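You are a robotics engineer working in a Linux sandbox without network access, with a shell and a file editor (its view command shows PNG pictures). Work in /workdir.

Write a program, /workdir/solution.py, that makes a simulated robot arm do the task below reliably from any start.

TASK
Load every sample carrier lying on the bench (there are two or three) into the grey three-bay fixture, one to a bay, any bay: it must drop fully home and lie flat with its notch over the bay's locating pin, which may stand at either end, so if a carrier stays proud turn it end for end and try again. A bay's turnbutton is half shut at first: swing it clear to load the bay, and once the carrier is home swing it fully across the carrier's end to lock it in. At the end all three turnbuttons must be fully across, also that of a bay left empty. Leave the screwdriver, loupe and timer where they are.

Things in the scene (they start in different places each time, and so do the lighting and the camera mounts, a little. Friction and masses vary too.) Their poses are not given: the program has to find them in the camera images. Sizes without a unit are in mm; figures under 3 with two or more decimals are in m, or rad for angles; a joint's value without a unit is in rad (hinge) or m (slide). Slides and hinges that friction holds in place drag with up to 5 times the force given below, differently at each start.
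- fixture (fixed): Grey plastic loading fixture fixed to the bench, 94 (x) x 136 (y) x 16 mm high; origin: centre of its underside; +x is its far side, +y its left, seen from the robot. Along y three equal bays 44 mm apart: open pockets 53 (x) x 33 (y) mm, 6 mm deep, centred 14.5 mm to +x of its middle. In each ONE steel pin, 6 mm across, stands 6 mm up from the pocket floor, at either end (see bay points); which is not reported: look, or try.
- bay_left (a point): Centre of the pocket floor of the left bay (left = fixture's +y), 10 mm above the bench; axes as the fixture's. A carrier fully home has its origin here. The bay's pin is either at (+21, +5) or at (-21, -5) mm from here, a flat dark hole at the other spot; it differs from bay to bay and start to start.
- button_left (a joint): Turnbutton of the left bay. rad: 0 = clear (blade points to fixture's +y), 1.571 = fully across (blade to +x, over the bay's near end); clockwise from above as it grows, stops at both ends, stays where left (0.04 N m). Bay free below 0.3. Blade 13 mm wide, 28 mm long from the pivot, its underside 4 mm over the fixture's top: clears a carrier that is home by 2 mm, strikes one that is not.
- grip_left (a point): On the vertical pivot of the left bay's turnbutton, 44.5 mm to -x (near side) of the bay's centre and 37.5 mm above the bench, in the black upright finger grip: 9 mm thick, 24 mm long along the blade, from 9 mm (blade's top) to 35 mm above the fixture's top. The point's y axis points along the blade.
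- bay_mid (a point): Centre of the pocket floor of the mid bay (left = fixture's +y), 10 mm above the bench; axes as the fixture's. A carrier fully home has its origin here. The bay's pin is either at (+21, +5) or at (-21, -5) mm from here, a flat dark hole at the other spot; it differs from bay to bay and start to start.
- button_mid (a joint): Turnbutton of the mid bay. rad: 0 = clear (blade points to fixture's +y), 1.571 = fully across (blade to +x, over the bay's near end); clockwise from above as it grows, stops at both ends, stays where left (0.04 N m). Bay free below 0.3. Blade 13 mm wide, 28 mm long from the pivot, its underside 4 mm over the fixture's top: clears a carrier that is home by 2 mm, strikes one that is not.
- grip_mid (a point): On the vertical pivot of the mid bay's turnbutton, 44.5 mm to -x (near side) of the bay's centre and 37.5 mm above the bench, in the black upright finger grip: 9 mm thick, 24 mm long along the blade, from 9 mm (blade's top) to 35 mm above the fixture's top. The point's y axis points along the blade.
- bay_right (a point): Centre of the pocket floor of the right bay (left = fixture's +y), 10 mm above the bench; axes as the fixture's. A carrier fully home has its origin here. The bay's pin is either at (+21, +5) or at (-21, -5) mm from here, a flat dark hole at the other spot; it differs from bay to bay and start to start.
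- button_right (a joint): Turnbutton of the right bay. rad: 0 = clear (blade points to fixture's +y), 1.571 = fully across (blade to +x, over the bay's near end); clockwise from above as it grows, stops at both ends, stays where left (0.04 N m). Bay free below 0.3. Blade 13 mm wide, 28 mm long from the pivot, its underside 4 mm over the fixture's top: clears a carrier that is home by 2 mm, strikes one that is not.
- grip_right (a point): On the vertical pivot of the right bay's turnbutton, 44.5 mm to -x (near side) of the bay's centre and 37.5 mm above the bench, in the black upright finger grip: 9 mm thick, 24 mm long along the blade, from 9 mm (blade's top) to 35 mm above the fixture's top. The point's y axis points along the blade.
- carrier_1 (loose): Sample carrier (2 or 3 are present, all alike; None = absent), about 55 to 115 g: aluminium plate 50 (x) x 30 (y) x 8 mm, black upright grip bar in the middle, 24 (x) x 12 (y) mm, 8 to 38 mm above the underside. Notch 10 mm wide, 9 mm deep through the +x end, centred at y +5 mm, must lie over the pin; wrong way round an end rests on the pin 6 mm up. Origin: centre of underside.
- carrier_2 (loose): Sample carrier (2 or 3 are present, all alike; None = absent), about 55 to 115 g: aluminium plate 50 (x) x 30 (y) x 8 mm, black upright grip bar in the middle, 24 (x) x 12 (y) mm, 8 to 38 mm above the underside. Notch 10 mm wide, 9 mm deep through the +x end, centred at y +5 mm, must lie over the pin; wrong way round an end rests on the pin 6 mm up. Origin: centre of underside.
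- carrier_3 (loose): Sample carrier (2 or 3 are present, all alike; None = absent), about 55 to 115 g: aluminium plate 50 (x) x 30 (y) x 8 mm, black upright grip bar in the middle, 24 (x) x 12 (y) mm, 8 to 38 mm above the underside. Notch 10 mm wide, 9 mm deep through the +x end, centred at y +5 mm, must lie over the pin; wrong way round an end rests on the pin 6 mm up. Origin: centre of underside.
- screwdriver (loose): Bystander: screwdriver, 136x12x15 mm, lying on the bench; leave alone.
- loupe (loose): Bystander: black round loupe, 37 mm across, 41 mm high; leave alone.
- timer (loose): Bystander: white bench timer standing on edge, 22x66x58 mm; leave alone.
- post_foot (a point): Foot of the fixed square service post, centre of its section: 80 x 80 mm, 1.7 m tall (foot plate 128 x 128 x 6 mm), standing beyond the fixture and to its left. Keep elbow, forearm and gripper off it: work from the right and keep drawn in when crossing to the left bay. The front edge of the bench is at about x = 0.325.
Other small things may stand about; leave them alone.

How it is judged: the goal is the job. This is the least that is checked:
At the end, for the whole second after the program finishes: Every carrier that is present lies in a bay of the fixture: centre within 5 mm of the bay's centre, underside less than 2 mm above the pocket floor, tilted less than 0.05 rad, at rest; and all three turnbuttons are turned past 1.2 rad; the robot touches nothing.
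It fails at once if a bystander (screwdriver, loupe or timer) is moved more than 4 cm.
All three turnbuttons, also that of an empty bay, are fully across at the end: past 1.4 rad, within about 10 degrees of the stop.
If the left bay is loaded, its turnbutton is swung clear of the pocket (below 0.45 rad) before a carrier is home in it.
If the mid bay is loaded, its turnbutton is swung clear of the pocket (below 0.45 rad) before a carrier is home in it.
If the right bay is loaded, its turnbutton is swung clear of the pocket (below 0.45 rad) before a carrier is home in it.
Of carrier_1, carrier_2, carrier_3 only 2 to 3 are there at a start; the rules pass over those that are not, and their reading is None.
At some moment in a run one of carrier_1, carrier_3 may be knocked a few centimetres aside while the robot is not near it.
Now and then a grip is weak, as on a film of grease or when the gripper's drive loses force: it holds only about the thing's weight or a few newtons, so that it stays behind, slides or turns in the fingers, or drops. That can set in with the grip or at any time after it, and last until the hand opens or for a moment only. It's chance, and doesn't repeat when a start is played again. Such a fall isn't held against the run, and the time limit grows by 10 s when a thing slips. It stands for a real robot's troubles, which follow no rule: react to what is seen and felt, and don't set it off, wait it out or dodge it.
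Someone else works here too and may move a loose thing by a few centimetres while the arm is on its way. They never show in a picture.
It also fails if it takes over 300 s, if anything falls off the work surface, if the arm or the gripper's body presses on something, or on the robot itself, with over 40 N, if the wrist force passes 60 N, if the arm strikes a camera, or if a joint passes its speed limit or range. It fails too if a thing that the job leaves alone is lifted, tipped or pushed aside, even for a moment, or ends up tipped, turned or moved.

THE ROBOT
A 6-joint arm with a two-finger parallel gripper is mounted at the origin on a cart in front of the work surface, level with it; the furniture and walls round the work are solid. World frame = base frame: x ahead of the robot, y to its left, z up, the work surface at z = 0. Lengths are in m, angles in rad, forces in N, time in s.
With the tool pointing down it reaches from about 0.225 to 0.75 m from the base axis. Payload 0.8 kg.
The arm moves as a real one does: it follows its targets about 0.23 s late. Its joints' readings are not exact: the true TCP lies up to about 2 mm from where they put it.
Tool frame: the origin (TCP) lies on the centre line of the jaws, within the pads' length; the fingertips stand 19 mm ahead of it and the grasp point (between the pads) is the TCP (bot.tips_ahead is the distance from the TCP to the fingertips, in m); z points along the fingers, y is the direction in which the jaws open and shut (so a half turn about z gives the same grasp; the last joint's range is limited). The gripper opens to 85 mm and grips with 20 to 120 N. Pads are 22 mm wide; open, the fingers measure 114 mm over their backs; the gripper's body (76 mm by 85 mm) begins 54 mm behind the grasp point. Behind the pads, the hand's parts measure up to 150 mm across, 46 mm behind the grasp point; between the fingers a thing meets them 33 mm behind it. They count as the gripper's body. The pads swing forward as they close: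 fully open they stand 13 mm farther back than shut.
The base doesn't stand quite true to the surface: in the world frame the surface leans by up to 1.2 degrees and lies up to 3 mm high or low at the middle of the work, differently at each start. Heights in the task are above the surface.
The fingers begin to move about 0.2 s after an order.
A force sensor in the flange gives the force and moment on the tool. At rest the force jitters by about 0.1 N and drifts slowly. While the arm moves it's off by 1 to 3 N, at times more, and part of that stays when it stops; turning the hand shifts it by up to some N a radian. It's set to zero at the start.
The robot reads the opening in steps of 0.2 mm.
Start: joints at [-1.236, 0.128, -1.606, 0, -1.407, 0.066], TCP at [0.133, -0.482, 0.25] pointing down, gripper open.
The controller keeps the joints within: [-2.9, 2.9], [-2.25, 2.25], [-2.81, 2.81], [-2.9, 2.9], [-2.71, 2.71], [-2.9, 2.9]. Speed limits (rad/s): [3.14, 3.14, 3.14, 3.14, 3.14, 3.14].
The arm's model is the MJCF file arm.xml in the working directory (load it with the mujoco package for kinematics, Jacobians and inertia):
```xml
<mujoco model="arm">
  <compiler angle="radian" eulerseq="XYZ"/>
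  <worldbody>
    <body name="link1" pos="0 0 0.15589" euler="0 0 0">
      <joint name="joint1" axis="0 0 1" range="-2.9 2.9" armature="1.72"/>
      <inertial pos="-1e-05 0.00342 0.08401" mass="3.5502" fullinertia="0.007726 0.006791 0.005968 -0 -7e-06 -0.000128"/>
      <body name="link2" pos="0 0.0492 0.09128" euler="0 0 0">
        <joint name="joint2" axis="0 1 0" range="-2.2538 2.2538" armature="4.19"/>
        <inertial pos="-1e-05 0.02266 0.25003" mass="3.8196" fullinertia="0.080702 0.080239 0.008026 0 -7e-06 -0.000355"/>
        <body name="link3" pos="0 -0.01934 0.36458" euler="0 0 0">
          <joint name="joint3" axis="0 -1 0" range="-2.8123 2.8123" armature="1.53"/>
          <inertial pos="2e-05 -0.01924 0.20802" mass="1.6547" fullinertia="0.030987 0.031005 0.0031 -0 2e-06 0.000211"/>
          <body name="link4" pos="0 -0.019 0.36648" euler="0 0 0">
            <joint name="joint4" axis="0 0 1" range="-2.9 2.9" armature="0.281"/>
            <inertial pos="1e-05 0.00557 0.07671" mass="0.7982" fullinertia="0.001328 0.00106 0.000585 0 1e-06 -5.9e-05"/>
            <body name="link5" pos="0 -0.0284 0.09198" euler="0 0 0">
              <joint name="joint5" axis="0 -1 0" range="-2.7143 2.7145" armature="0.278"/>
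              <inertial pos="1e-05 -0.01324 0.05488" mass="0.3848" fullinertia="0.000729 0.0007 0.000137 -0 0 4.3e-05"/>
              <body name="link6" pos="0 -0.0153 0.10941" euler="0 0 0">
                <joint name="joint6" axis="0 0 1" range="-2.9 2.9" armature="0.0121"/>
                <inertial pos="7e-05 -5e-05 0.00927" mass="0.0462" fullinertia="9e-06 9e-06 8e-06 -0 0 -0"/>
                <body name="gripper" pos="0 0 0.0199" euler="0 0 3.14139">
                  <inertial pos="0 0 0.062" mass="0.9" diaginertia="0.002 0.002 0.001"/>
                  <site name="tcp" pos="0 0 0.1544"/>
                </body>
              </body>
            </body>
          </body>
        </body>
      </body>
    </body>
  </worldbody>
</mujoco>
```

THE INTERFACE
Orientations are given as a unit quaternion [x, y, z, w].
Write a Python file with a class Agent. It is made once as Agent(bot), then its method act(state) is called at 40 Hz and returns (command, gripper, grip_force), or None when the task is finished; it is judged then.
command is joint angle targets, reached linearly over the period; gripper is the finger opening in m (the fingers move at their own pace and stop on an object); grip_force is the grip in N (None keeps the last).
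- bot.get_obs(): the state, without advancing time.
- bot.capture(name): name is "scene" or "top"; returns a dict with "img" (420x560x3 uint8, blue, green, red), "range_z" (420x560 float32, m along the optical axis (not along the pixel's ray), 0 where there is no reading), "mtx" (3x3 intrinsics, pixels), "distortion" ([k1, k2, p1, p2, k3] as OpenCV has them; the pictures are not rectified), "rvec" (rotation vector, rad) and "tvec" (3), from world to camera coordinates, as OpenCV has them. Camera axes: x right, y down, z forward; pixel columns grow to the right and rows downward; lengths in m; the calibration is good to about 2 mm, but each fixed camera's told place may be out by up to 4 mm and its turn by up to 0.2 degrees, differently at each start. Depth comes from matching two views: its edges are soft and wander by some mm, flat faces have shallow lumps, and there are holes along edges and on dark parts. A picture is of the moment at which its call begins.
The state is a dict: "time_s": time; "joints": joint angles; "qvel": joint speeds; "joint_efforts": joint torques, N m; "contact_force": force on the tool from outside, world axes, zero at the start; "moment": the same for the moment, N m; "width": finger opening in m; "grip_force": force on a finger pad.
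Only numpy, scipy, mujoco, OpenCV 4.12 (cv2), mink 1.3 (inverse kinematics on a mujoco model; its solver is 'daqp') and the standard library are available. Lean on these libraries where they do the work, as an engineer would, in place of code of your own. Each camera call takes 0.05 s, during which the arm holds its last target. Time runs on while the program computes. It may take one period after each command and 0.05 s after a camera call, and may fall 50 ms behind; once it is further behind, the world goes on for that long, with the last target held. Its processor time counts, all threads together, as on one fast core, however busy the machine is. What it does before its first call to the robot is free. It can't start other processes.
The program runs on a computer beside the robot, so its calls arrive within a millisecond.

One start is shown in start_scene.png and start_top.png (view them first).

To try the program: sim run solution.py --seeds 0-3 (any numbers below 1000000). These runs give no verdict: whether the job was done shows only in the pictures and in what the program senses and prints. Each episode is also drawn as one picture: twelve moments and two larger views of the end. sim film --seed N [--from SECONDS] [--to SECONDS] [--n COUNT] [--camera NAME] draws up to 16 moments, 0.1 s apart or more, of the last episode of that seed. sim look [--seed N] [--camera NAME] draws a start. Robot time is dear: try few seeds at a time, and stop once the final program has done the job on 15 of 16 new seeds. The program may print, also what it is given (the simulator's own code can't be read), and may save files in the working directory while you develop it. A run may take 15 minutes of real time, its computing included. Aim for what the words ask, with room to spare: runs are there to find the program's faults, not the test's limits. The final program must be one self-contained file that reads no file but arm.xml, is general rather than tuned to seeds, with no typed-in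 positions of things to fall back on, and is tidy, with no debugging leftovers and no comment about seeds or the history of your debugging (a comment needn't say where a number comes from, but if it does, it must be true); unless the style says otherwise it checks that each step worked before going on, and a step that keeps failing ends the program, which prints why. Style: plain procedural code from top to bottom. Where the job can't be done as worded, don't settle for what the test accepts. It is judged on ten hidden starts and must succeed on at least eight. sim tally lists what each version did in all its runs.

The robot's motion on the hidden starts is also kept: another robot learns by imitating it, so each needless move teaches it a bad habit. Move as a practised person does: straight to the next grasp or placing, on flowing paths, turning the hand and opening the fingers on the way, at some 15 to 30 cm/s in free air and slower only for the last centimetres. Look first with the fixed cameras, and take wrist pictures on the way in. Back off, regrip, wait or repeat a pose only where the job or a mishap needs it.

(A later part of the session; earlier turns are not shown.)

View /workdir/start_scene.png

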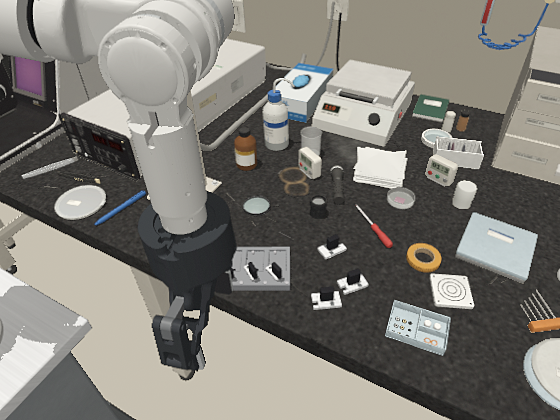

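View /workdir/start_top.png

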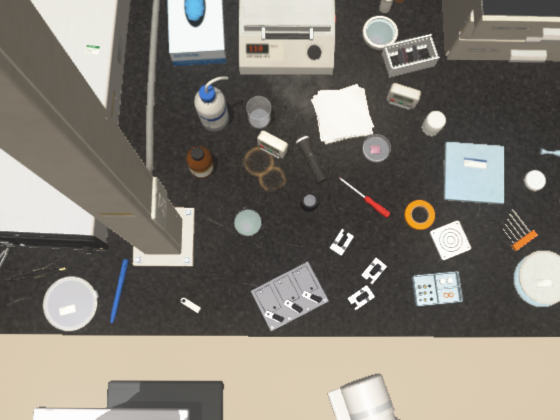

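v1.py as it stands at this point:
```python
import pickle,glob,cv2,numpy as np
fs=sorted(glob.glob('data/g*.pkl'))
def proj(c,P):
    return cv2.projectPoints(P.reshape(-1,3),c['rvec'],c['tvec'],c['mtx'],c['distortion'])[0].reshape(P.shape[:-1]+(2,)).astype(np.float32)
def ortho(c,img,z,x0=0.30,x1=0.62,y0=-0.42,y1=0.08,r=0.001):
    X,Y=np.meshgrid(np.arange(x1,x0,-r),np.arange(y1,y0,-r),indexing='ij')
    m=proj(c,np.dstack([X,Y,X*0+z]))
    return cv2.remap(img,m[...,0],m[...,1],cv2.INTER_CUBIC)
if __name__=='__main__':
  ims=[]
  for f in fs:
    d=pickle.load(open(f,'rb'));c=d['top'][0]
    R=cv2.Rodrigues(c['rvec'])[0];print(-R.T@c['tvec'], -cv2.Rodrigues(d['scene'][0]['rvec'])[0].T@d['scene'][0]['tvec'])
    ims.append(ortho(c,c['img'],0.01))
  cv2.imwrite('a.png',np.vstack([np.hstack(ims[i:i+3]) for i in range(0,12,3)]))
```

```bash
cd /workdir; cat > solution.py <<'E'
"""Load the sample carriers into the three-bay fixture and lock the turnbuttons.

Things are found by fitting box models to the colour pictures. The cameras are some
millimetres out; that error is felt out while the turnbuttons are turned, as the closing
fingers pull the compliant arm onto each pivot.

Poses are [x, y, z, yaw] (then roll and pitch, if tilted) in the bench frame: the world
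frame laid onto the leaning surface. Steps that take time are generators which yield one
command per control period; job(), at the bottom, is the whole task.
"""
from types import SimpleNamespace

import cv2
import mink
import mujoco
import numpy as np

cv2.setNumThreads(1)

MM = 0.001
PERIOD = 0.025
TRIES = 4

# The fixture, in its own frame. Bays are numbered left, mid, right.
BAY_Y = (44 * MM, 0.0, -44 * MM)
BAY_X, PIVOT_X = 14.5 * MM, -30 * MM
FLOOR, RIM = 10 * MM, 16 * MM
CLEAR, ACROSS = 0.0, np.pi / 2

# Heights of the TCP above the bench; the fingertips are 19 mm lower.
BUTTON_HEIGHT = 52 * MM
GRASP_HEIGHT = 38 * MM
PASS_HEIGHT = 84 * MM
CARRY_LIFT = 60 * MM

SPEED, TURN_RATE = 0.22, 1.7    # mean rates of a long move
WRIST_RANGE = 2.8

arm = SimpleNamespace()         # the robot's state and the moves under way
site = SimpleNamespace()        # what is known of the things on the bench


class GiveUp(Exception):
    """A step that cannot be done; the message says why."""


# ---------------------------------------------------------------- geometry

def wrap(angle, period=2 * np.pi):
    return (angle + period / 2) % period - period / 2


def rotation(x, y, z):
    return cv2.Rodrigues(np.array([x, y, z], float))[0]


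def axes_of(pose):
    axes = rotation(0, 0, pose[3])
    return axes @ rotation(pose[4], pose[5], 0) if len(pose) > 4 else axes


def placed(points, pose):
    return np.asarray(points) @ axes_of(pose).T + pose[:3]


def distance(a, b):
    return np.hypot(a[0] - b[0], a[1] - b[1])


def heading(yaw):
    return np.array([np.cos(yaw), np.sin(yaw)])


def plane_axes(plane):
    """Axes of the plane z = plane . (x, y, 1)."""
    return rotation(plane[1], -plane[0], 0)


def home_pose(bay):
    """Pose of a carrier that is home in the bay, its notch over the pin."""
    yaw = site.fixture[3] + (0 if site.pin_far[bay] else np.pi)
    return np.r_[placed([BAY_X, BAY_Y[bay], FLOOR], site.fixture), yaw]


def button_pose(fixture, bay, angle):
    """Pose of a turnbutton: on its pivot, x along the blade."""
    return np.r_[placed([PIVOT_X, BAY_Y[bay], 0], fixture), fixture[3] + np.pi / 2 - angle]


# ---------------------------------------------------------------- models of the things

CORNERS = np.array([[x, y, z] for x in (0, 1) for y in (0, 1) for z in (0, 1)])
SQUARE = (2 * CORNERS[::2] - 1) * [1, 1, 0]


def boxes(*spans):
    """Corners of boxes given as (x0, x1, y0, y1, z0, z1) in mm."""
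    s = np.array(spans, float).reshape(-1, 1, 3, 2) * MM
    return s[..., 0] + CORNERS * (s[..., 1] - s[..., 0])


PLATE = boxes((-25, 16, -15, 15, 0, 8), (16, 25, -15, 0, 0, 8), (16, 25, 10, 15, 0, 8))
PLATE_SPOTS = boxes((-10, -6, -12, -8, 8, 8), (-10, -6, 8, 12, 8, 8))
BAR = boxes((-11.5, 11.5, -5.5, 5.5, 8, 38))
BLADE = boxes((-7, 28, -6.5, 6.5, 20, 25))
GRIP = boxes((-11, 11, -4.5, 4.5, 25, 51))
BASE = boxes((-47, 47, -68, 68, 0, 10))
RIMS = boxes((-47, -12, -68, 68, 10, 16), (41, 47, -68, 68, 10, 16),
             (-12, 41, -68, -60.5, 10, 16), (-12, 41, -27.5, -16.5, 10, 16),
             (-12, 41, 16.5, 27.5, 10, 16), (-12, 41, 60.5, 68, 10, 16))

# A model is drawn with one channel per material, whose brightness is fitted to the picture.
GREY, METAL, EDGE, BLACK = (255, 0, 0, 0), (0, 255, 0, 0), (0, 0, 255, 0), (0, 0, 0, 255)
WALL, SPOT = (90, 0, 0, 165), (0, 90, 0, 165)
FINE = 4                        # samples along a pixel's side


def carrier_parts(pose):
    """A carrier as a list of (boxes, material on top, material of the sides)."""
    return [(placed(PLATE, pose), METAL, EDGE), (placed(PLATE_SPOTS, pose), SPOT, SPOT),
            (placed(BAR, pose), BLACK, BLACK)]


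def scene_parts(fixture, angles, carriers=()):
    """The fixture with its turnbuttons and some carriers, in drawing order."""
    buttons = [button_pose(fixture, bay, angle) for bay, angle in enumerate(angles)]
    parts = [(placed(BASE, fixture), GREY, WALL), (placed(RIMS, fixture), GREY, WALL)]
    for pose in carriers:
        parts += carrier_parts(pose)
    parts += [(placed(BLADE, pose), METAL, EDGE) for pose in buttons]
    return parts + [(placed(GRIP, pose), BLACK, BLACK) for pose in buttons]


# ---------------------------------------------------------------- vision

def bench_plane(shot):
    """The bench as this camera's depth picture has it, as z = plane . (x, y, 1)."""
    rows, columns = shot["range_z"].shape
    v, u = np.mgrid[0:rows:4, 0:columns:4].reshape(2, -1)
    z = shot["range_z"][v, u]
    pixels = np.c_[u, v].astype(float)[:, None]
    rays = cv2.undistortPoints(pixels, shot["mtx"], shot["distortion"])[:, 0]
    points = (np.c_[rays * z[:, None], z] - shot["tvec"]) @ rotation(*shot["rvec"])
    points = points[(z > 0) & (np.hypot(points[:, 0], points[:, 1]) < 0.9)]
    terms, plane = np.c_[points[:, :2], np.ones(len(points))], np.zeros(3)
    for band in (20, 12, 8, 6, 5, 5, 5):
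        near = np.abs(points[:, 2] - terms @ plane) < band * MM
        plane = np.linalg.lstsq(terms[near], points[near, 2], rcond=None)[0]
    return plane


def take_view(camera):
    """A grey picture with the camera's pose in the bench frame."""
    shot = arm.bot.capture(camera)
    if camera not in site.planes:
        site.planes[camera] = bench_plane(shot)
    plane, turn = site.planes[camera], rotation(*shot["rvec"])
    axes = turn @ plane_axes(plane)
    origin = turn[:, 2] * plane[2] + shot["tvec"] + axes[:, :2] @ site.shifts[camera]
    grey = cv2.cvtColor(shot["img"], cv2.COLOR_BGR2GRAY).astype(np.float32)
    return SimpleNamespace(grey=cv2.GaussianBlur(grey, (3, 3), 0.5), axes=axes, origin=origin,
                           mtx=shot["mtx"], distortion=shot["distortion"])


def project(view, points):
    p = points @ view.axes.T + view.origin
    n = p[..., :2] / p[..., 2:]
    n = n * (1 + view.distortion[0] * (n * n).sum(-1, keepdims=True))
    return n * view.mtx.diagonal()[:2] + view.mtx[:2, 2]


def point_at(view, pixel, height):
    """The point at the given height that a pixel looks at."""
    n = cv2.undistortPoints(np.array([[pixel]], float), view.mtx, view.distortion)[0, 0]
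    ray, eye = np.r_[n, 1] @ view.axes, -view.origin @ view.axes
    return eye + ray * (height - eye[2]) / ray[2]


def window(view, centre, reach):
    """Pixel bounds (low corner, high corner) of a level square round a point."""
    pixels, size = project(view, centre[:3] + reach * SQUARE), np.array(view.grey.shape[::-1])
    low = np.clip(np.floor(pixels.min(0)).astype(int), 0, size - 4)
    return low, np.clip(np.ceil(pixels.max(0)).astype(int) + 1, low + 4, size)


def crop(view, bounds):
    low, high = bounds
    return view.grey[low[1]:high[1], low[0]:high[0]]


def render(view, parts, bounds):
    """The share of each pixel within the bounds that each material covers."""
    low, high = bounds
    canvas = np.zeros((*(high - low)[::-1] * FINE, 4), np.uint8)
    for solids, top, side in parts:
        corners = np.rint(((project(view, solids) - low + 0.5) * FINE - 0.5) * 16).astype(np.int32)
        for box in corners:
            cv2.fillConvexPoly(canvas, cv2.convexHull(box), side, shift=4)
        if top != side:
            for box in corners:
                cv2.fillConvexPoly(canvas, box[[1, 3, 7, 5]], top, shift=4)
    cover = cv2.resize(canvas, tuple(high - low), interpolation=cv2.INTER_AREA)
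    return cv2.GaussianBlur(cover.astype(np.float32) / 255, (3, 3), 0.6)


def compare(view, parts, bounds):
    """Fit the materials' brightness to the picture on and just round the parts."""
    cover = render(view, parts, bounds)
    used = cv2.dilate(cover.sum(2), np.ones((5, 5))).ravel() > 0.3
    seen = crop(view, bounds).ravel()[used]
    terms = np.c_[cover.reshape(-1, 4)[used], np.ones(len(seen))]
    weight = np.ones(len(seen))
    for _ in range(2):
        tones = np.linalg.lstsq(terms * weight[:, None], seen * weight, rcond=1e-3)[0]
        miss = seen - terms @ tones
        weight = 1 / np.hypot(1, miss / 30)
    return SimpleNamespace(used=used, tones=tones, miss=miss, weight=weight,
                           score=1 - miss.var() / (seen.var() + 1))


def fit(views, model, values, steps, centre, reach, rounds=5):
    """Adjust values until model(values) looks like the views round a point (Gauss-Newton).

    Returns the values and the share of the pictures' variance that the model explains.
    """
    values, steps = np.array(values, float), np.array(steps)
    windows = [(view, window(view, centre, reach)) for view in views]
    for _ in range(rounds):
        rows = []
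        for view, bounds in windows:
            match = compare(view, model(values), bounds)
            slopes = [(render(view, model(values + d), bounds) - render(view, model(values - d), bounds))
                      .reshape(-1, 4)[match.used] @ match.tones[:4] / 2 for d in np.diag(steps)]
            rows.append(np.c_[np.transpose(slopes), match.miss] * match.weight[:, None])
        rows = np.vstack(rows)
        move = np.linalg.lstsq(rows[:, :-1], rows[:, -1], rcond=None)[0]
        values += steps * np.clip(move, -3, 3)
        if np.abs(move).max() < 0.1:
            break
    return values, np.mean([compare(view, model(values), bounds).score for view, bounds in windows])


def flat(values):
    """The pose on the bench for (x, y, yaw)."""
    return np.array([values[0], values[1], 0.0, values[2]])


def find_fixture(view):
    """The fixture's pose and the turnbuttons' angles, from the bright patch of its size."""
    bright = (view.grey > 1.6 * np.percentile(view.grey, 25)).astype(np.uint8)
    fits = []
    for outline in cv2.findContours(bright, cv2.RETR_LIST, cv2.CHAIN_APPROX_SIMPLE)[0]:
        if len(outline) < 12:
            continue
        a, b, c, _ = [point_at(view, p, RIM) for p in cv2.boxPoints(cv2.minAreaRect(outline))]
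        short, long = sorted((a - b, c - b), key=np.linalg.norm)
        if abs(np.linalg.norm(short) - 94 * MM) < 10 * MM and abs(np.linalg.norm(long) - 136 * MM) < 10 * MM:
            centre, yaw = (a + c) / 2, wrap(np.arctan2(short[1], short[0]), np.pi)
            fits.append(fit([view], lambda v: scene_parts(flat(v), v[3:]),
                            np.r_[centre[:2], yaw, [ACROSS / 2] * 3], [MM, MM, 0.015, 0.1, 0.1, 0.1],
                            centre, 90 * MM, rounds=8))
    values, score = max(fits, key=lambda f: f[1], default=(None, 0))
    if score < 0.7:
        raise GiveUp("the fixture is not to be seen")
    return flat(values), values[3:]


def pin_is_far(view, bay):
    """Whether the pin is at the bay's far end: the dark hole is at the other one."""
    ends = placed([[BAY_X + s * 21 * MM, BAY_Y[bay] + s * 5 * MM, FLOOR] for s in (1, -1)], site.fixture)
    far, near = (cv2.getRectSubPix(view.grey, (1, 1), tuple(p))[0, 0] for p in project(view, ends))
    return far > near


def fit_on_bench(view, pose):
    values, score = fit([view], lambda v: carrier_parts(flat(v)), pose[[0, 1, 3]],
                        [MM, MM, 0.04], pose, 38 * MM)
    return flat(values), score


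def sweep(view, centre, reach, rate):
    """Slide a carrier, at every yaw, over the picture round a point.

    rate(cover, bounds) gives the map of ratings for one drawn carrier. Returns the local
    best as (rating, pose), best first.
    """
    bounds, stamp = window(view, centre, reach), window(view, centre, 30 * MM)
    yaws = np.arange(24) * np.pi / 12
    maps = np.array([rate(render(view, carrier_parts(np.r_[centre[:3], yaw]), stamp), bounds) for yaw in yaws])
    best = maps.max(0)
    peaks = np.argwhere(best == cv2.dilate(best, np.ones((11, 11))))
    corner = project(view, centre[:3]) - stamp[0] + bounds[0]
    return [(best[r, c], np.r_[point_at(view, corner + [c, r], centre[2]), yaws[maps[:, r, c].argmax()]])
            for r, c in sorted(peaks, key=lambda p: -best[p[0], p[1]])[:8]]


def find_on_bench(view, centre, reach):
    """Poses of the carriers that stand on the bench round a point."""
    def likeness(cover, bounds):
        return cv2.matchTemplate(crop(view, bounds), cover @ np.float32([0, 1, 0.4, -0.1]), cv2.TM_CCOEFF_NORMED)

    found = []
    for rating, guess in sweep(view, centre, reach, likeness):
        if rating > 0.62:
            pose, score = max((fit_on_bench(view, guess + [0, 0, 0, turn]) for turn in (0, np.pi)),
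                              key=lambda f: f[1])
            if score > 0.68 and all(distance(pose, other) > 20 * MM for other in found):
                found.append(pose)
    return found


def survey():
    """Find everything from the start pose, and lay the bench frame for cameras and arm."""
    site.planes, site.shifts = {}, {"top": np.zeros(2), "scene": np.zeros(2)}
    top, scene = take_view("top"), take_view("scene")
    site.fixture, site.angles = find_fixture(top)
    site.pin_far = [pin_is_far(top, bay) for bay in range(3)]
    site.loose = find_on_bench(top, site.fixture, 0.33)
    site.count, site.loaded = len(site.loose), set()
    if site.count not in (2, 3):
        raise GiveUp(f"{site.count} carriers are to be seen, not two or three")
    site.first_view, site.first_parts = top, scene_parts(site.fixture, site.angles, site.loose)

    # The top camera's coordinates are the reference; the scene camera is shifted onto them.
    seen = find_on_bench(scene, np.mean(site.loose, 0), 0.15)
    shifts = [(b - a)[:2] for a in site.loose for b in seen if distance(a, b) < 20 * MM]
    if not shifts:
        raise GiveUp("the two cameras do not agree on any carrier")
    site.shifts["scene"] = np.mean(shifts, 0)

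    # Until a pivot has been felt, the truth is taken to lie midway between the cameras.
    plane = (site.planes["top"] + site.planes["scene"]) / 2
    arm.axes, arm.origin = plane_axes(plane), np.array([0, 0, plane[2]])
    site.offset = site.shifts["scene"] / 2
    site.offset_rows = [np.c_[np.eye(2), site.offset] * 0.05]


def follow_carrier(view, index):
    """Bring a loose carrier's pose up to date, in case it was moved. False if it is not seen."""
    known = site.loose[index]
    pose, score = fit_on_bench(view, known)
    if score > 0.68 and distance(pose, known) < 2 * MM and abs(pose[3] - known[3]) < 0.08:
        return True
    others = site.loose[:index] + site.loose[index + 1:]
    found = [pose for pose in find_on_bench(view, known, 0.1)
             if all(distance(pose, other) > 10 * MM for other in others)]
    if found:
        site.loose[index] = min(found, key=lambda pose: distance(pose, known))
        print(f"a carrier has moved by {distance(site.loose[index], known) / MM:.0f} mm")
    return bool(found)


def find_anywhere(top, scene):
    """Poses, with tilt, of all the carriers wherever they lie: on the bench or on the fixture."""
    bounds = window(top, site.fixture, 0.33)
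    tones = compare(site.first_view, site.first_parts, bounds).tones.astype(np.float32)
    bare = crop(site.first_view, bounds) - render(top, site.first_parts, bounds) @ tones[:4]
    poses = []
    for _ in range(site.count):
        seen = crop(top, bounds)
        expected = bare + render(top, scene_parts(site.fixture, site.angles, poses), bounds) @ tones[:4]

        def gain(cover, _):
            """How much a carrier drawn at each place lessens the squared difference."""
            mask = cover.sum(2)
            look = (cover @ tones[:4]) / np.maximum(mask, 0.01) + tones[4]
            return (cv2.matchTemplate((seen - expected) ** 2 - seen ** 2, mask, cv2.TM_CCORR)
                    + cv2.matchTemplate(seen, 2 * mask * look, cv2.TM_CCORR) - (mask * look ** 2).sum())

        guess = sweep(top, site.fixture, 0.33, gain)[0][1]
        height = RIM - 3 * MM if over_fixture(guess, 0) else 0
        guess[:3] = point_at(top, project(top, guess[:3] + [0, 0, 8 * MM]), height + 8 * MM) - [0, 0, 8 * MM]
        pose, _ = max((fit([top, scene], lambda v: scene_parts(site.fixture, site.angles, poses + [v]),
                           np.r_[guess[:3], guess[3] + turn, 0, 0], [MM, MM, MM, 0.04, 0.04, 0.04],
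                           guess + [0, 0, 10 * MM, 0], 42 * MM, rounds=10) for turn in (0, np.pi)),
                      key=lambda f: f[1])
        poses.append(pose)
    return poses


def over_fixture(pose, margin):
    local = (pose[:3] - site.fixture[:3]) @ axes_of(site.fixture)
    return abs(local[0]) < 47 * MM + margin and abs(local[1]) < 68 * MM + margin


# ---------------------------------------------------------------- motion

def sense(state):
    """Take in a reading: the hand's pose and the force on it, in the bench frame."""
    arm.state = state
    arm.actual.update(state["joints"])
    tcp = arm.actual.get_transform_frame_to_world("tcp", "site")
    x = tcp.rotation().as_matrix()[:, 0] @ arm.axes
    position = (tcp.translation() - arm.origin) @ arm.axes
    by_joints = np.arctan2(position[1], position[0]) - state["joints"][5]
    arm.pose = np.r_[position, by_joints + wrap(np.arctan2(x[1], x[0]) - by_joints)]
    arm.force = state["contact_force"] @ arm.axes
    arm.width = state["width"]


def joints_for(pose):
    """Joint angles that put the TCP at the pose, square to the bench."""
    axes = arm.axes @ axes_of(pose) @ np.diag([1.0, -1.0, -1.0])
    arm.task.set_target(mink.SE3.from_rotation_and_translation(
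        mink.SO3.from_matrix(axes), arm.axes @ pose[:3] + arm.origin))
    for _ in range(2):
        arm.planned.integrate_inplace(mink.solve_ik(arm.planned, [arm.task], 1.0, "daqp", 1e-8, limits=[]), 1.0)
    return arm.planned.q


def wrist_allows(pose):
    """Whether the last joint, which turns by the bearing less the yaw, can reach the pose."""
    return abs(np.arctan2(pose[1], pose[0]) - pose[3]) < WRIST_RANGE


def grasps(pose):
    """The hand poses, half a turn apart, that the wrist allows for gripping a thing at the pose."""
    options = [np.r_[pose[:2] + site.offset, pose[2], wrap(pose[3]) + k * np.pi] for k in range(-3, 4)]
    return [option for option in options if wrist_allows(option)]


def duration(start, end):
    return 0.25 + max(np.linalg.norm(end[:3] - start[:3]) / SPEED, abs(end[3] - start[3]) / TURN_RATE)


def start_move(goal, seconds=None):
    """Begin a smooth move. Moves add up, so one begun before the last has ended blends with it."""
    goal = np.array(goal, float)
    seconds = seconds or duration(arm.goal, goal)
    arm.moves.append(SimpleNamespace(step=goal - arm.goal, seconds=seconds, left=seconds))
    arm.goal = goal
    return seconds


def halt(pose):
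    arm.moves, arm.goal = [], np.array(pose, float)


def at_height(pose, z):
    return np.r_[pose[:2], z, pose[3]]


def tick():
    """Run one control period."""
    for move in arm.moves:
        move.left -= PERIOD
    arm.moves = [move for move in arm.moves if move.left > 0]
    arm.target = arm.goal - sum(m.step * np.sin(np.pi / 2 * m.left / m.seconds) ** 2 for m in arm.moves)
    sense((yield joints_for(arm.target), arm.opening, arm.grip))


def until(done, timeout):
    """Run until done() holds or the time is up; returns which."""
    for _ in range(round(timeout / PERIOD)):
        if done():
            return True
        yield from tick()
    return bool(done())


def wait(seconds):
    yield from until(lambda: False, seconds)


def cross_to(goal, opening=None):
    """Rise to the goal's height and cross to it in one arc; returns as the hand draws near."""
    if goal[2] > arm.goal[2] + 5 * MM:
        start_move(at_height(arm.goal, goal[2]))
        yield from tick()
        yield from until(lambda: arm.target[2] > goal[2] - 14 * MM, 2)
    arm.opening = opening or arm.opening
    yield from wait(start_move(goal) - 0.05)


def reach_down(goal):
    """Lower the open fingers round a thing. False, and back up again, if they strike something."""
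    above, unloaded = arm.goal.copy(), arm.force[2]
    start_move(goal, 0.3 + abs(above[2] - goal[2]) / 0.14)
    yield from until(lambda: arm.force[2] - unloaded > 8 or arm.pose[2] < goal[2] + 4 * MM, 2.5)
    if arm.pose[2] < goal[2] + 4 * MM and arm.force[2] - unloaded <= 8:
        return True
    halt(at_height(arm.goal, arm.pose[2] + 3 * MM))
    yield from wait(start_move(above))
    return False


def holding(thickness):
    return abs(arm.width - thickness) < 2 * MM


def close_on(thickness, force):
    """Shut the fingers; True if they stop on a thing of the given thickness."""
    arm.opening, arm.grip = 0.0, force
    yield from until(lambda: holding(thickness) and arm.state["grip_force"] > force / 2, 0.7)
    yield from tick()
    return holding(thickness)


def let_go(opening):
    arm.opening = opening
    yield from wait(0.15)


def lower_until_touch(lowest, unloaded):
    """Creep down until the load presses on something, then rest on it lightly. False if it never does."""
    while arm.force[2] - unloaded < 4.5:
        if arm.goal[2] <= lowest:
            if not (yield from until(lambda: arm.force[2] - unloaded >= 4.5, 0.3)):
                return False
            break
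        arm.goal[2] -= 0.025 * PERIOD
        yield from tick()
    halt(at_height(arm.goal, arm.pose[2] - 2 * MM))
    yield from wait(0.1)
    return True


# ---------------------------------------------------------------- the steps of the job

def turn_button(bay, angle):
    """Swing a turnbutton to the angle; True if it got there.

    The hand gives way to the pivot as it turns. The pivot lies in the jaws' middle plane all
    the while, which tells how far the arm's coordinates are from the cameras'.
    """
    button = button_pose(site.fixture, bay, site.angles[bay])
    swing = np.array([0, 0, 0, site.angles[bay] - angle])
    grasp = min((g for g in grasps(button) if wrist_allows(g + swing)), key=lambda g: abs(g[3] - arm.goal[3]))
    yield from cross_to(at_height(grasp, PASS_HEIGHT), 28 * MM if len(site.offset_rows) == 1 else 22 * MM)
    if not ((yield from reach_down(at_height(grasp, BUTTON_HEIGHT))) and (yield from close_on(9 * MM, 25))):
        yield from let_go(22 * MM)
        return False

    free_torque, rows = arm.state["moment"][2], []
    seconds = start_move(arm.goal + swing, 0.3 + abs(swing[3]) / 1.4)
    for _ in range(round((seconds + 0.6) / PERIOD)):
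        yield from tick()
        arm.goal[:2] += 0.15 * (arm.pose[:2] - arm.goal[:2])
        if abs(arm.state["moment"][2] - free_torque) > 0.7 or not holding(9 * MM):
            halt(arm.pose)
            break
        normal = heading(arm.pose[3] + np.pi / 2)
        rows.append(np.r_[normal, normal @ (arm.pose[:2] - button[:2])])
        if abs(arm.pose[3] - arm.goal[3]) < 0.04:
            break
    site.angles[bay] -= arm.goal[3] - grasp[3]
    turned = abs(site.angles[bay] - angle) < 0.08 and abs(arm.pose[3] - arm.goal[3]) < 0.05 and holding(9 * MM)
    if turned and len(rows) > 8:
        site.offset_rows.append(np.array(rows[4:]))
        known = np.vstack(site.offset_rows)
        site.offset = np.linalg.lstsq(known[:, :2], known[:, 2], rcond=None)[0]
    yield from let_go(20 * MM)
    return turned


def plan_grasp(carrier, bay):
    """The quickest way to take a carrier to a bay, as (seconds, hand pose there, hand pose at the bay)."""
    plans = [(duration(arm.goal, at_height(take, arm.goal[2])) + duration(take, put), take, put)
             for take in grasps(carrier) for put in grasps(home_pose(bay))
             if abs(wrap((take[3] - carrier[3]) - (put[3] - home_pose(bay)[3]))) < 0.1]
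    return min(plans, key=lambda plan: plan[0])


def pick_up(bay):
    """Grip the handiest loose carrier. Returns the hand pose that puts it home in the bay, or None."""
    view = take_view("scene")
    for index in range(len(site.loose)):
        follow_carrier(view, index)
    index = min(range(len(site.loose)), key=lambda i: plan_grasp(site.loose[i], bay)[0])
    for _ in range(TRIES):
        carrier = site.loose[index]
        _, take, put = plan_grasp(carrier, bay)
        yield from cross_to(at_height(take, PASS_HEIGHT), 30 * MM)
        if not follow_carrier(take_view("scene"), index):
            return None
        if distance(site.loose[index], carrier) > 4 * MM or abs(wrap(site.loose[index][3] - carrier[3])) > 0.15:
            continue
        carrier = site.loose[index]
        if (yield from reach_down(np.r_[carrier[:2] + site.offset, GRASP_HEIGHT, take[3]])):
            if (yield from close_on(12 * MM, 50)):
                site.free_spot = site.loose.pop(index)
                along = heading(take[3]) @ (arm.pose[:2] - site.offset - carrier[:2])
                return np.r_[put[:2] + along * heading(put[3]), arm.pose[2] + FLOOR, put[3]]
            yield from let_go(30 * MM)
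    return None


def carry_to(goal):
    """Carry the held carrier over everything to above the goal. False if it falls on the way."""
    start_move(at_height(arm.goal, goal[2]))
    yield from tick()
    yield from until(lambda: arm.target[2] > goal[2] - 16 * MM or not holding(12 * MM), 2)
    if holding(12 * MM):
        yield from until(lambda: not holding(12 * MM), start_move(goal) - 0.1)
    return holding(12 * MM)


def feel_for_pocket(put, unloaded):
    """Slide a proud carrier round a small spiral until it drops or meets the pocket's walls."""
    top, unpushed = arm.pose[2], arm.force[:2]
    for share in np.linspace(0, 1, 100):
        arm.goal[:2] = put[:2] + 5 * MM * np.sqrt(share) * heading(put[3] + 4 * np.pi * share)
        yield from tick()
        if arm.pose[2] < top - 1.2 * MM:
            arm.goal[:2] = arm.pose[:2]
            yield from wait(0.15)
            yield from lower_until_touch(put[2] - 3 * MM, unloaded)
            return True
        if np.linalg.norm(arm.force[:2] - unpushed) > 12:
            arm.goal[:2] = arm.pose[:2]
            return True
    return False


def seat(put):
    """Lower the held carrier into its bay. Returns "home", "proud" or "unsure", as it feels."""
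    seconds = start_move(put + [0, 0, 10 * MM, 0], 0.65)
    yield from wait(0.2)
    unloaded = arm.force[2]
    yield from until(lambda: arm.force[2] - unloaded > 4.5, seconds - 0.3)
    if not (yield from lower_until_touch(put[2] - 3 * MM, unloaded)):
        return "unsure"
    if arm.pose[2] - put[2] > 2 * MM and not (yield from feel_for_pocket(put, unloaded)):
        return "proud"
    firm = arm.force[2] - unloaded > 3 and holding(12 * MM)
    return "home" if firm and abs(arm.pose[2] - put[2]) < 2 * MM else "unsure"


def load(bay):
    """Fetch a carrier and seat it in the bay; True if it is felt to be home."""
    put = yield from pick_up(bay)
    if put is None:
        print("no carrier could be gripped")
        return False
    lift = np.array([0, 0, CARRY_LIFT - FLOOR, 0])
    if not (yield from carry_to(put + lift)):
        print("the carrier slipped from the fingers")
        return False
    result = yield from seat(put)
    if result == "proud":
        print("the carrier stays proud: turning it end for end")
        centre = home_pose(bay)[:2] + site.offset
        yaw = put[3] + np.pi if wrist_allows(put + [0, 0, 0, np.pi]) else put[3] - np.pi
        put = np.r_[2 * centre - put[:2], put[2], yaw]
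        result = (yield from seat(put)) if (yield from carry_to(put + lift)) else "unsure"
        if result == "home":
            site.pin_far[bay] = not site.pin_far[bay]
    yield from let_go(22 * MM)
    if result == "home":
        site.loaded.add(bay)
    else:
        print("the carrier was not felt to go home")
    return result == "home"


def look_again():
    """After a mishap, draw back from both cameras' sight and sort the carriers anew.

    Returns those that are neither home nor flat on the bench.
    """
    halt(arm.target)
    yield from let_go(22 * MM)
    lookout = 0.32 * heading(np.arctan2(site.fixture[1], site.fixture[0]))
    yield from cross_to(np.r_[lookout, 0.12, np.clip(arm.goal[3], -3.3, 1.7)])
    yield from until(lambda: distance(arm.pose, lookout) < 10 * MM, 1)
    top, scene = take_view("top"), take_view("scene")
    felt_home, site.loaded, site.loose, askew = site.loaded, set(), [], []
    for pose in find_anywhere(top, scene):
        bay = min(range(3), key=lambda b: distance(pose, home_pose(b)))
        slack, tilt = 2 if bay in felt_home else 1, np.hypot(pose[4], pose[5])
        print("seen", pose.round(4), (pose[:4] - home_pose(bay)).round(4))
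        if (distance(pose, home_pose(bay)) < 3 * MM * slack and pose[2] < FLOOR + 2 * MM * slack
                and tilt < 0.07 * slack):
            site.loaded.add(bay)
        elif pose[2] < 3 * MM and tilt < 0.12:
            site.loose.append(fit_on_bench(top, pose[:4] * [1, 1, 0, 1])[0])
        else:
            askew.append(pose)
    return askew


def set_on_bench(pose):
    """Take a carrier that lies askew and stand it on the bench, where the last one was picked up."""
    if np.hypot(pose[4], pose[5]) > 0.6:
        raise GiveUp("a carrier has fallen over and cannot be gripped by its bar")
    bar = np.r_[placed([0, 0, 30 * MM], pose), pose[3]]
    take = min(grasps(bar), key=lambda g: abs(g[3] - arm.goal[3]))
    yield from cross_to(at_height(take, PASS_HEIGHT + 10 * MM), 26 * MM)
    if (yield from reach_down(take + [0, 0, 10 * MM, 0])) and (yield from close_on(12 * MM, 30)):
        down = np.r_[site.free_spot[:2] + site.offset, 40 * MM, take[3]]
        if (yield from carry_to(down + [0, 0, CARRY_LIFT + 5 * MM, 0])):
            yield from wait(start_move(down + [0, 0, 10 * MM, 0]))
            yield from lower_until_touch(down[2] - 8 * MM, arm.force[2])


def next_step():
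    """What is to be done next, as (name, step), or None when the job is done."""
    empty = [bay for bay in range(3) if bay not in site.loaded]
    to_load = empty[len(empty) - len(site.loose):]
    for bay in empty:
        if bay in to_load and site.angles[bay] > 0.15:
            return f"clearing turnbutton {bay}", turn_button(bay, CLEAR)
        if bay not in to_load and to_load and site.angles[bay] < ACROSS - 0.1:
            return f"locking turnbutton {bay}", turn_button(bay, ACROSS)
    if to_load:
        return f"loading bay {to_load[0]}", load(to_load[0])
    for bay in (2, 1, 0):
        if site.angles[bay] < ACROSS - 0.1:
            return f"locking turnbutton {bay}", turn_button(bay, ACROSS)
    return None


def job():
    survey()
    sense(arm.bot.get_obs())
    arm.planned.update(arm.state["joints"])
    halt(arm.pose)
    arm.opening, arm.grip = arm.width, 25

    failures = []
    while (step := next_step()) is not None:
        name, action = step
        if (yield from action):
            continue
        failures.append(name)
        if failures.count(name) > TRIES:
            raise GiveUp(f"{name} keeps failing")
        for attempt in range(TRIES + 1):
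            askew = yield from look_again()
            if not askew:
                break
            if attempt == TRIES:
                raise GiveUp("a carrier lies askew and cannot be put back on the bench")
            yield from set_on_bench(askew[0])

    yield from wait(start_move(at_height(arm.goal, PASS_HEIGHT + 20 * MM)) + 0.2)
    print(f"done: {len(site.loaded)} carriers home, all turnbuttons across")


class Agent:
    def __init__(self, bot):
        model = mujoco.MjModel.from_xml_path("arm.xml")
        arm.bot = bot
        arm.planned, arm.actual = mink.Configuration(model), mink.Configuration(model)
        arm.task = mink.FrameTask("tcp", "site", position_cost=1.0, orientation_cost=1.0)
        self.steps, self.started = job(), False

    def act(self, state):
        try:
            command = self.steps.send(state if self.started else None)
        except StopIteration:
            return None
        except GiveUp as reason:
            print(f"giving up: {reason}")
            return None
        self.started = True
        return command
E
cat > devtail.py <<'E'

# ---- development harness
import pickle as _p, os as _o, time as _t
_L=[];_S=[];_EV=[]
_tick=tick
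def tick():
    yield from _tick()
    s=arm.state
    _L.append(np.r_[s['time_s'],arm.target,arm.pose,arm.force,s['moment'],s['width'],s['grip_force'],arm.opening])
_tv=take_view
def take_view(c):
    v=_tv(c);_S.append((c,arm.bot.get_obs()['time_s'],v,getattr(arm,'pose',None)));return v
def _wrap(n):
    f=globals()[n]
    def g(*a):
        r=yield from f(*a)
        e=''
        if n=='turn_button': e=f'off {(site.offset*1000).round(2)} ang {np.round(site.angles,2)}'
        if n=='seat': e=f'd {((arm.pose-a[0])*1000).round(1)} F {arm.force.round(1)}'
        print(f"  {arm.state['time_s']:.1f} {n} {a if n!='seat' and n!='set_on_bench' and n!='feel_for_pocket' else ''} -> {r if n!='look_again' else len(r)} {e}")
        return r
    globals()[n]=g
for _n in('turn_button','seat','look_again','set_on_bench','feel_for_pocket'):_wrap(_n)
_A=Agent
class Agent(_A):
    def act(s,st):
        r=_A.act(s,st)
        if r is None:
            tag='%d_%d'%(site.fixture[0]*1e4,-site.fixture[1]*1e4);print('tag',tag)
            if hasattr(arm,'pose'): take_view('scene');take_view('top')
            _o.makedirs('logs',exist_ok=True)
            _p.dump(np.array(_L),open(f'logs/{tag}.pkl','wb'));_p.dump((_S,site),open(f'logs/{tag}_v.pkl','wb'))
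        return r
E
cat > t2.py <<'E'
import solution as S,pickle,glob,numpy as np,time
np.set_printoptions(suppress=True,linewidth=200,precision=4)
for f in sorted(glob.glob('data/g*.pkl')):
    d=pickle.load(open(f,'rb'))
    class B:
        def capture(s,n):return d[n][0]
    S.Agent(B());t=time.process_time();S.survey();s=S.site
    print(s.fixture,s.angles,np.array(s.pin_far)*1,s.count,s.shifts['scene'],round(time.process_time()-t,2))
    t=time.process_time();P=S.find_anywhere(S.take_view('top'),S.take_view('scene'))
    for p in P:
        q=min(s.loose,key=lambda q:S.distance(p,q));print('    ',(p[:3]-q[:3])*1000,round(S.wrap(p[3]-q[3]),3),p[4:],round(time.process_time()-t,2),S.fit_on_bench(S.take_view('scene'),q)[1].round(2))
E
python t2.py
```

```text
[ 0.3821 -0.3567  0.      0.532 ] [0.7615 0.4587 0.817 ] [0 0 0] 3 [ 0.0058 -0.0049] 0.63
     [ 0.3095 -0.0295 -0.8175] 0.001 [0.0209 0.0195] 0.81 0.9
     [-0.0313  0.2095  0.2902] -0.003 [ 0.0169 -0.0101] 0.81 0.93
     [ 0.3606 -0.2806 -0.2713] -0.003 [0.0073 0.0237] 0.82 0.93
[ 0.3895 -0.3817  0.      0.2546] [0.8534 0.6467 0.4731] [0 1 0] 3 [-0.0059 -0.0021] 0.38
     [ 0.1759  0.0228 -0.2807] 0.002 [-0.0242 -0.0168] 0.8 0.94
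     [ 0.1239  0.1444 -0.1951] 0.004 [ 0.007  -0.0204] 0.81 0.92
     [ 0.161   0.1596 -0.8041] -0.001 [0.018 0.023] 0.81 0.94
[ 0.3844 -0.3801  0.      0.2795] [0.5163 0.9463 0.8149] [0 1 1] 2 [-0.0075  0.0031] 0.3
     [ 0.6227  0.4193 -0.5653] 0.01 [-0.0671  0.0075] 0.53 0.85
     [ 0.2625  0.377  -1.0202] 0.002 [ 0.0476 -0.0198] 0.54 0.85
[ 0.3779 -0.3864  0.      0.4251] [0.656  0.4319 0.8739] [0 0 1] 2 [-0.0013  0.0036] 0.37
     [ 0.2514 -0.3967 -0.7247] 0.0 [-0.0182 -0.0186] 0.46 0.94
     [ 0.1561 -0.1296 -0.7566] -0.005 [-0.0193  0.0013] 0.46 0.93
[ 0.3884 -0.3656  0.      0.3332] [0.8897 0.348  0.7311] [1 0 0] 3 [ 0.0027 -0.001 ] 0.35
     [ 0.1399 -0.22   -1.1995] 0.003 [0.0086 0.0137] 0.73 0.93
     [ 0.096   0.125  -0.1459] 0.002 [0.0091 0.0133] 0.74 0.91
     [ 0.1621 -0.2137 -0.3759] 0.007 [0.0083 0.0061] 0.75 0.93
[ 0.3875 -0.3734  0.      0.2716] [0.7836 0.8592 1.0677] [0 1 1] 2 [ 0.0032 -0.0015] 0.35
     [ 0.1684 -0.298  -0.7186] 0.001 [-0.0115  0.0069] 0.46 0.95
     [0.0218 0.2731 0.5881] 0.005 [-0.0027 -0.0147] 0.47 0.96
[ 0.3861 -0.3812  0.      0.3633] [0.7915 0.6282 0.6822] [1 1 1] 2 [-0.0008  0.0016] 0.29
     [ 0.2489 -0.0106 -0.7204] -0.001 [0.0054 0.014 ] 0.4 0.92
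     [ 0.0144  0.0466 -0.0591] -0.0 [-0.0002  0.0046] 0.4 0.94
[ 0.3884 -0.3627  0.      0.3195] [0.7287 0.5452 0.388 ] [0 1 0] 3 [-0.0046 -0.0007] 0.46
     [ 0.0531 -0.1933 -0.1128] -0.001 [0.0081 0.0141] 0.59 0.95
     [ 0.0638 -0.0092 -0.0161] -0.005 [-0.0097  0.0097] 0.59 0.95
     [ 0.227  -0.0446 -0.5515] 0.003 [ 0.0054 -0.0113] 0.6 0.93
[ 0.396  -0.3798  0.      0.4797] [0.634  0.7931 0.7069] [1 1 0] 3 [-0.0055  0.0009] 0.37
     [ 0.3338 -0.0157 -0.7135] -0.007 [0.011  0.0056] 0.7 0.93
     [ 0.3009 -0.0689 -0.1365] -0.004 [0.0119 0.0205] 0.71 0.91
     [0.1158 0.172  0.1515] 0.01 [-0.0046  0.0244] 0.71 0.94
[ 0.3807 -0.3612  0.      0.4863] [0.8261 0.5325 0.4977] [1 1 1] 2 [0.0054 0.0017] 0.47
     [ 0.1473 -0.2836 -1.0514] -0.001 [-0.0069  0.0016] 0.54 0.93
     [0.1713 0.1011 0.0816] 0.001 [-0.0082 -0.0187] 0.54 0.93
[ 0.373  -0.376   0.      0.2591] [0.7105 0.5807 0.4437] [1 1 1] 3 [0.     0.0009] 0.33
     [ 0.4208  0.2747 -0.3184] -0.002 [-0.0437  0.0171] 0.95 0.9
     [ 0.4898 -0.0934 -0.6558] 0.001 [-0.0372 -0.0211] 0.96 0.87
     [ 0.4268  0.3326 -0.3998] 0.004 [-0.0054  0.0361] 0.97 0.91
[ 0.3925 -0.3819  0.      0.2917] [0.4871 0.528  0.9676] [0 1 0] 3 [ 0.0004 -0.0005] 0.39
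     [-0.3673 -0.0842  0.2638] -0.002 [-0.0351 -0.0098] 0.67 0.95
     [-0.1655 -0.2347  0.2953] 0.006 [-0.0361  0.0079] 0.68 0.95
     [ 0.118  -0.3399 -0.1853] -0.002 [-0.0191  0.0097] 0.68 0.93
```

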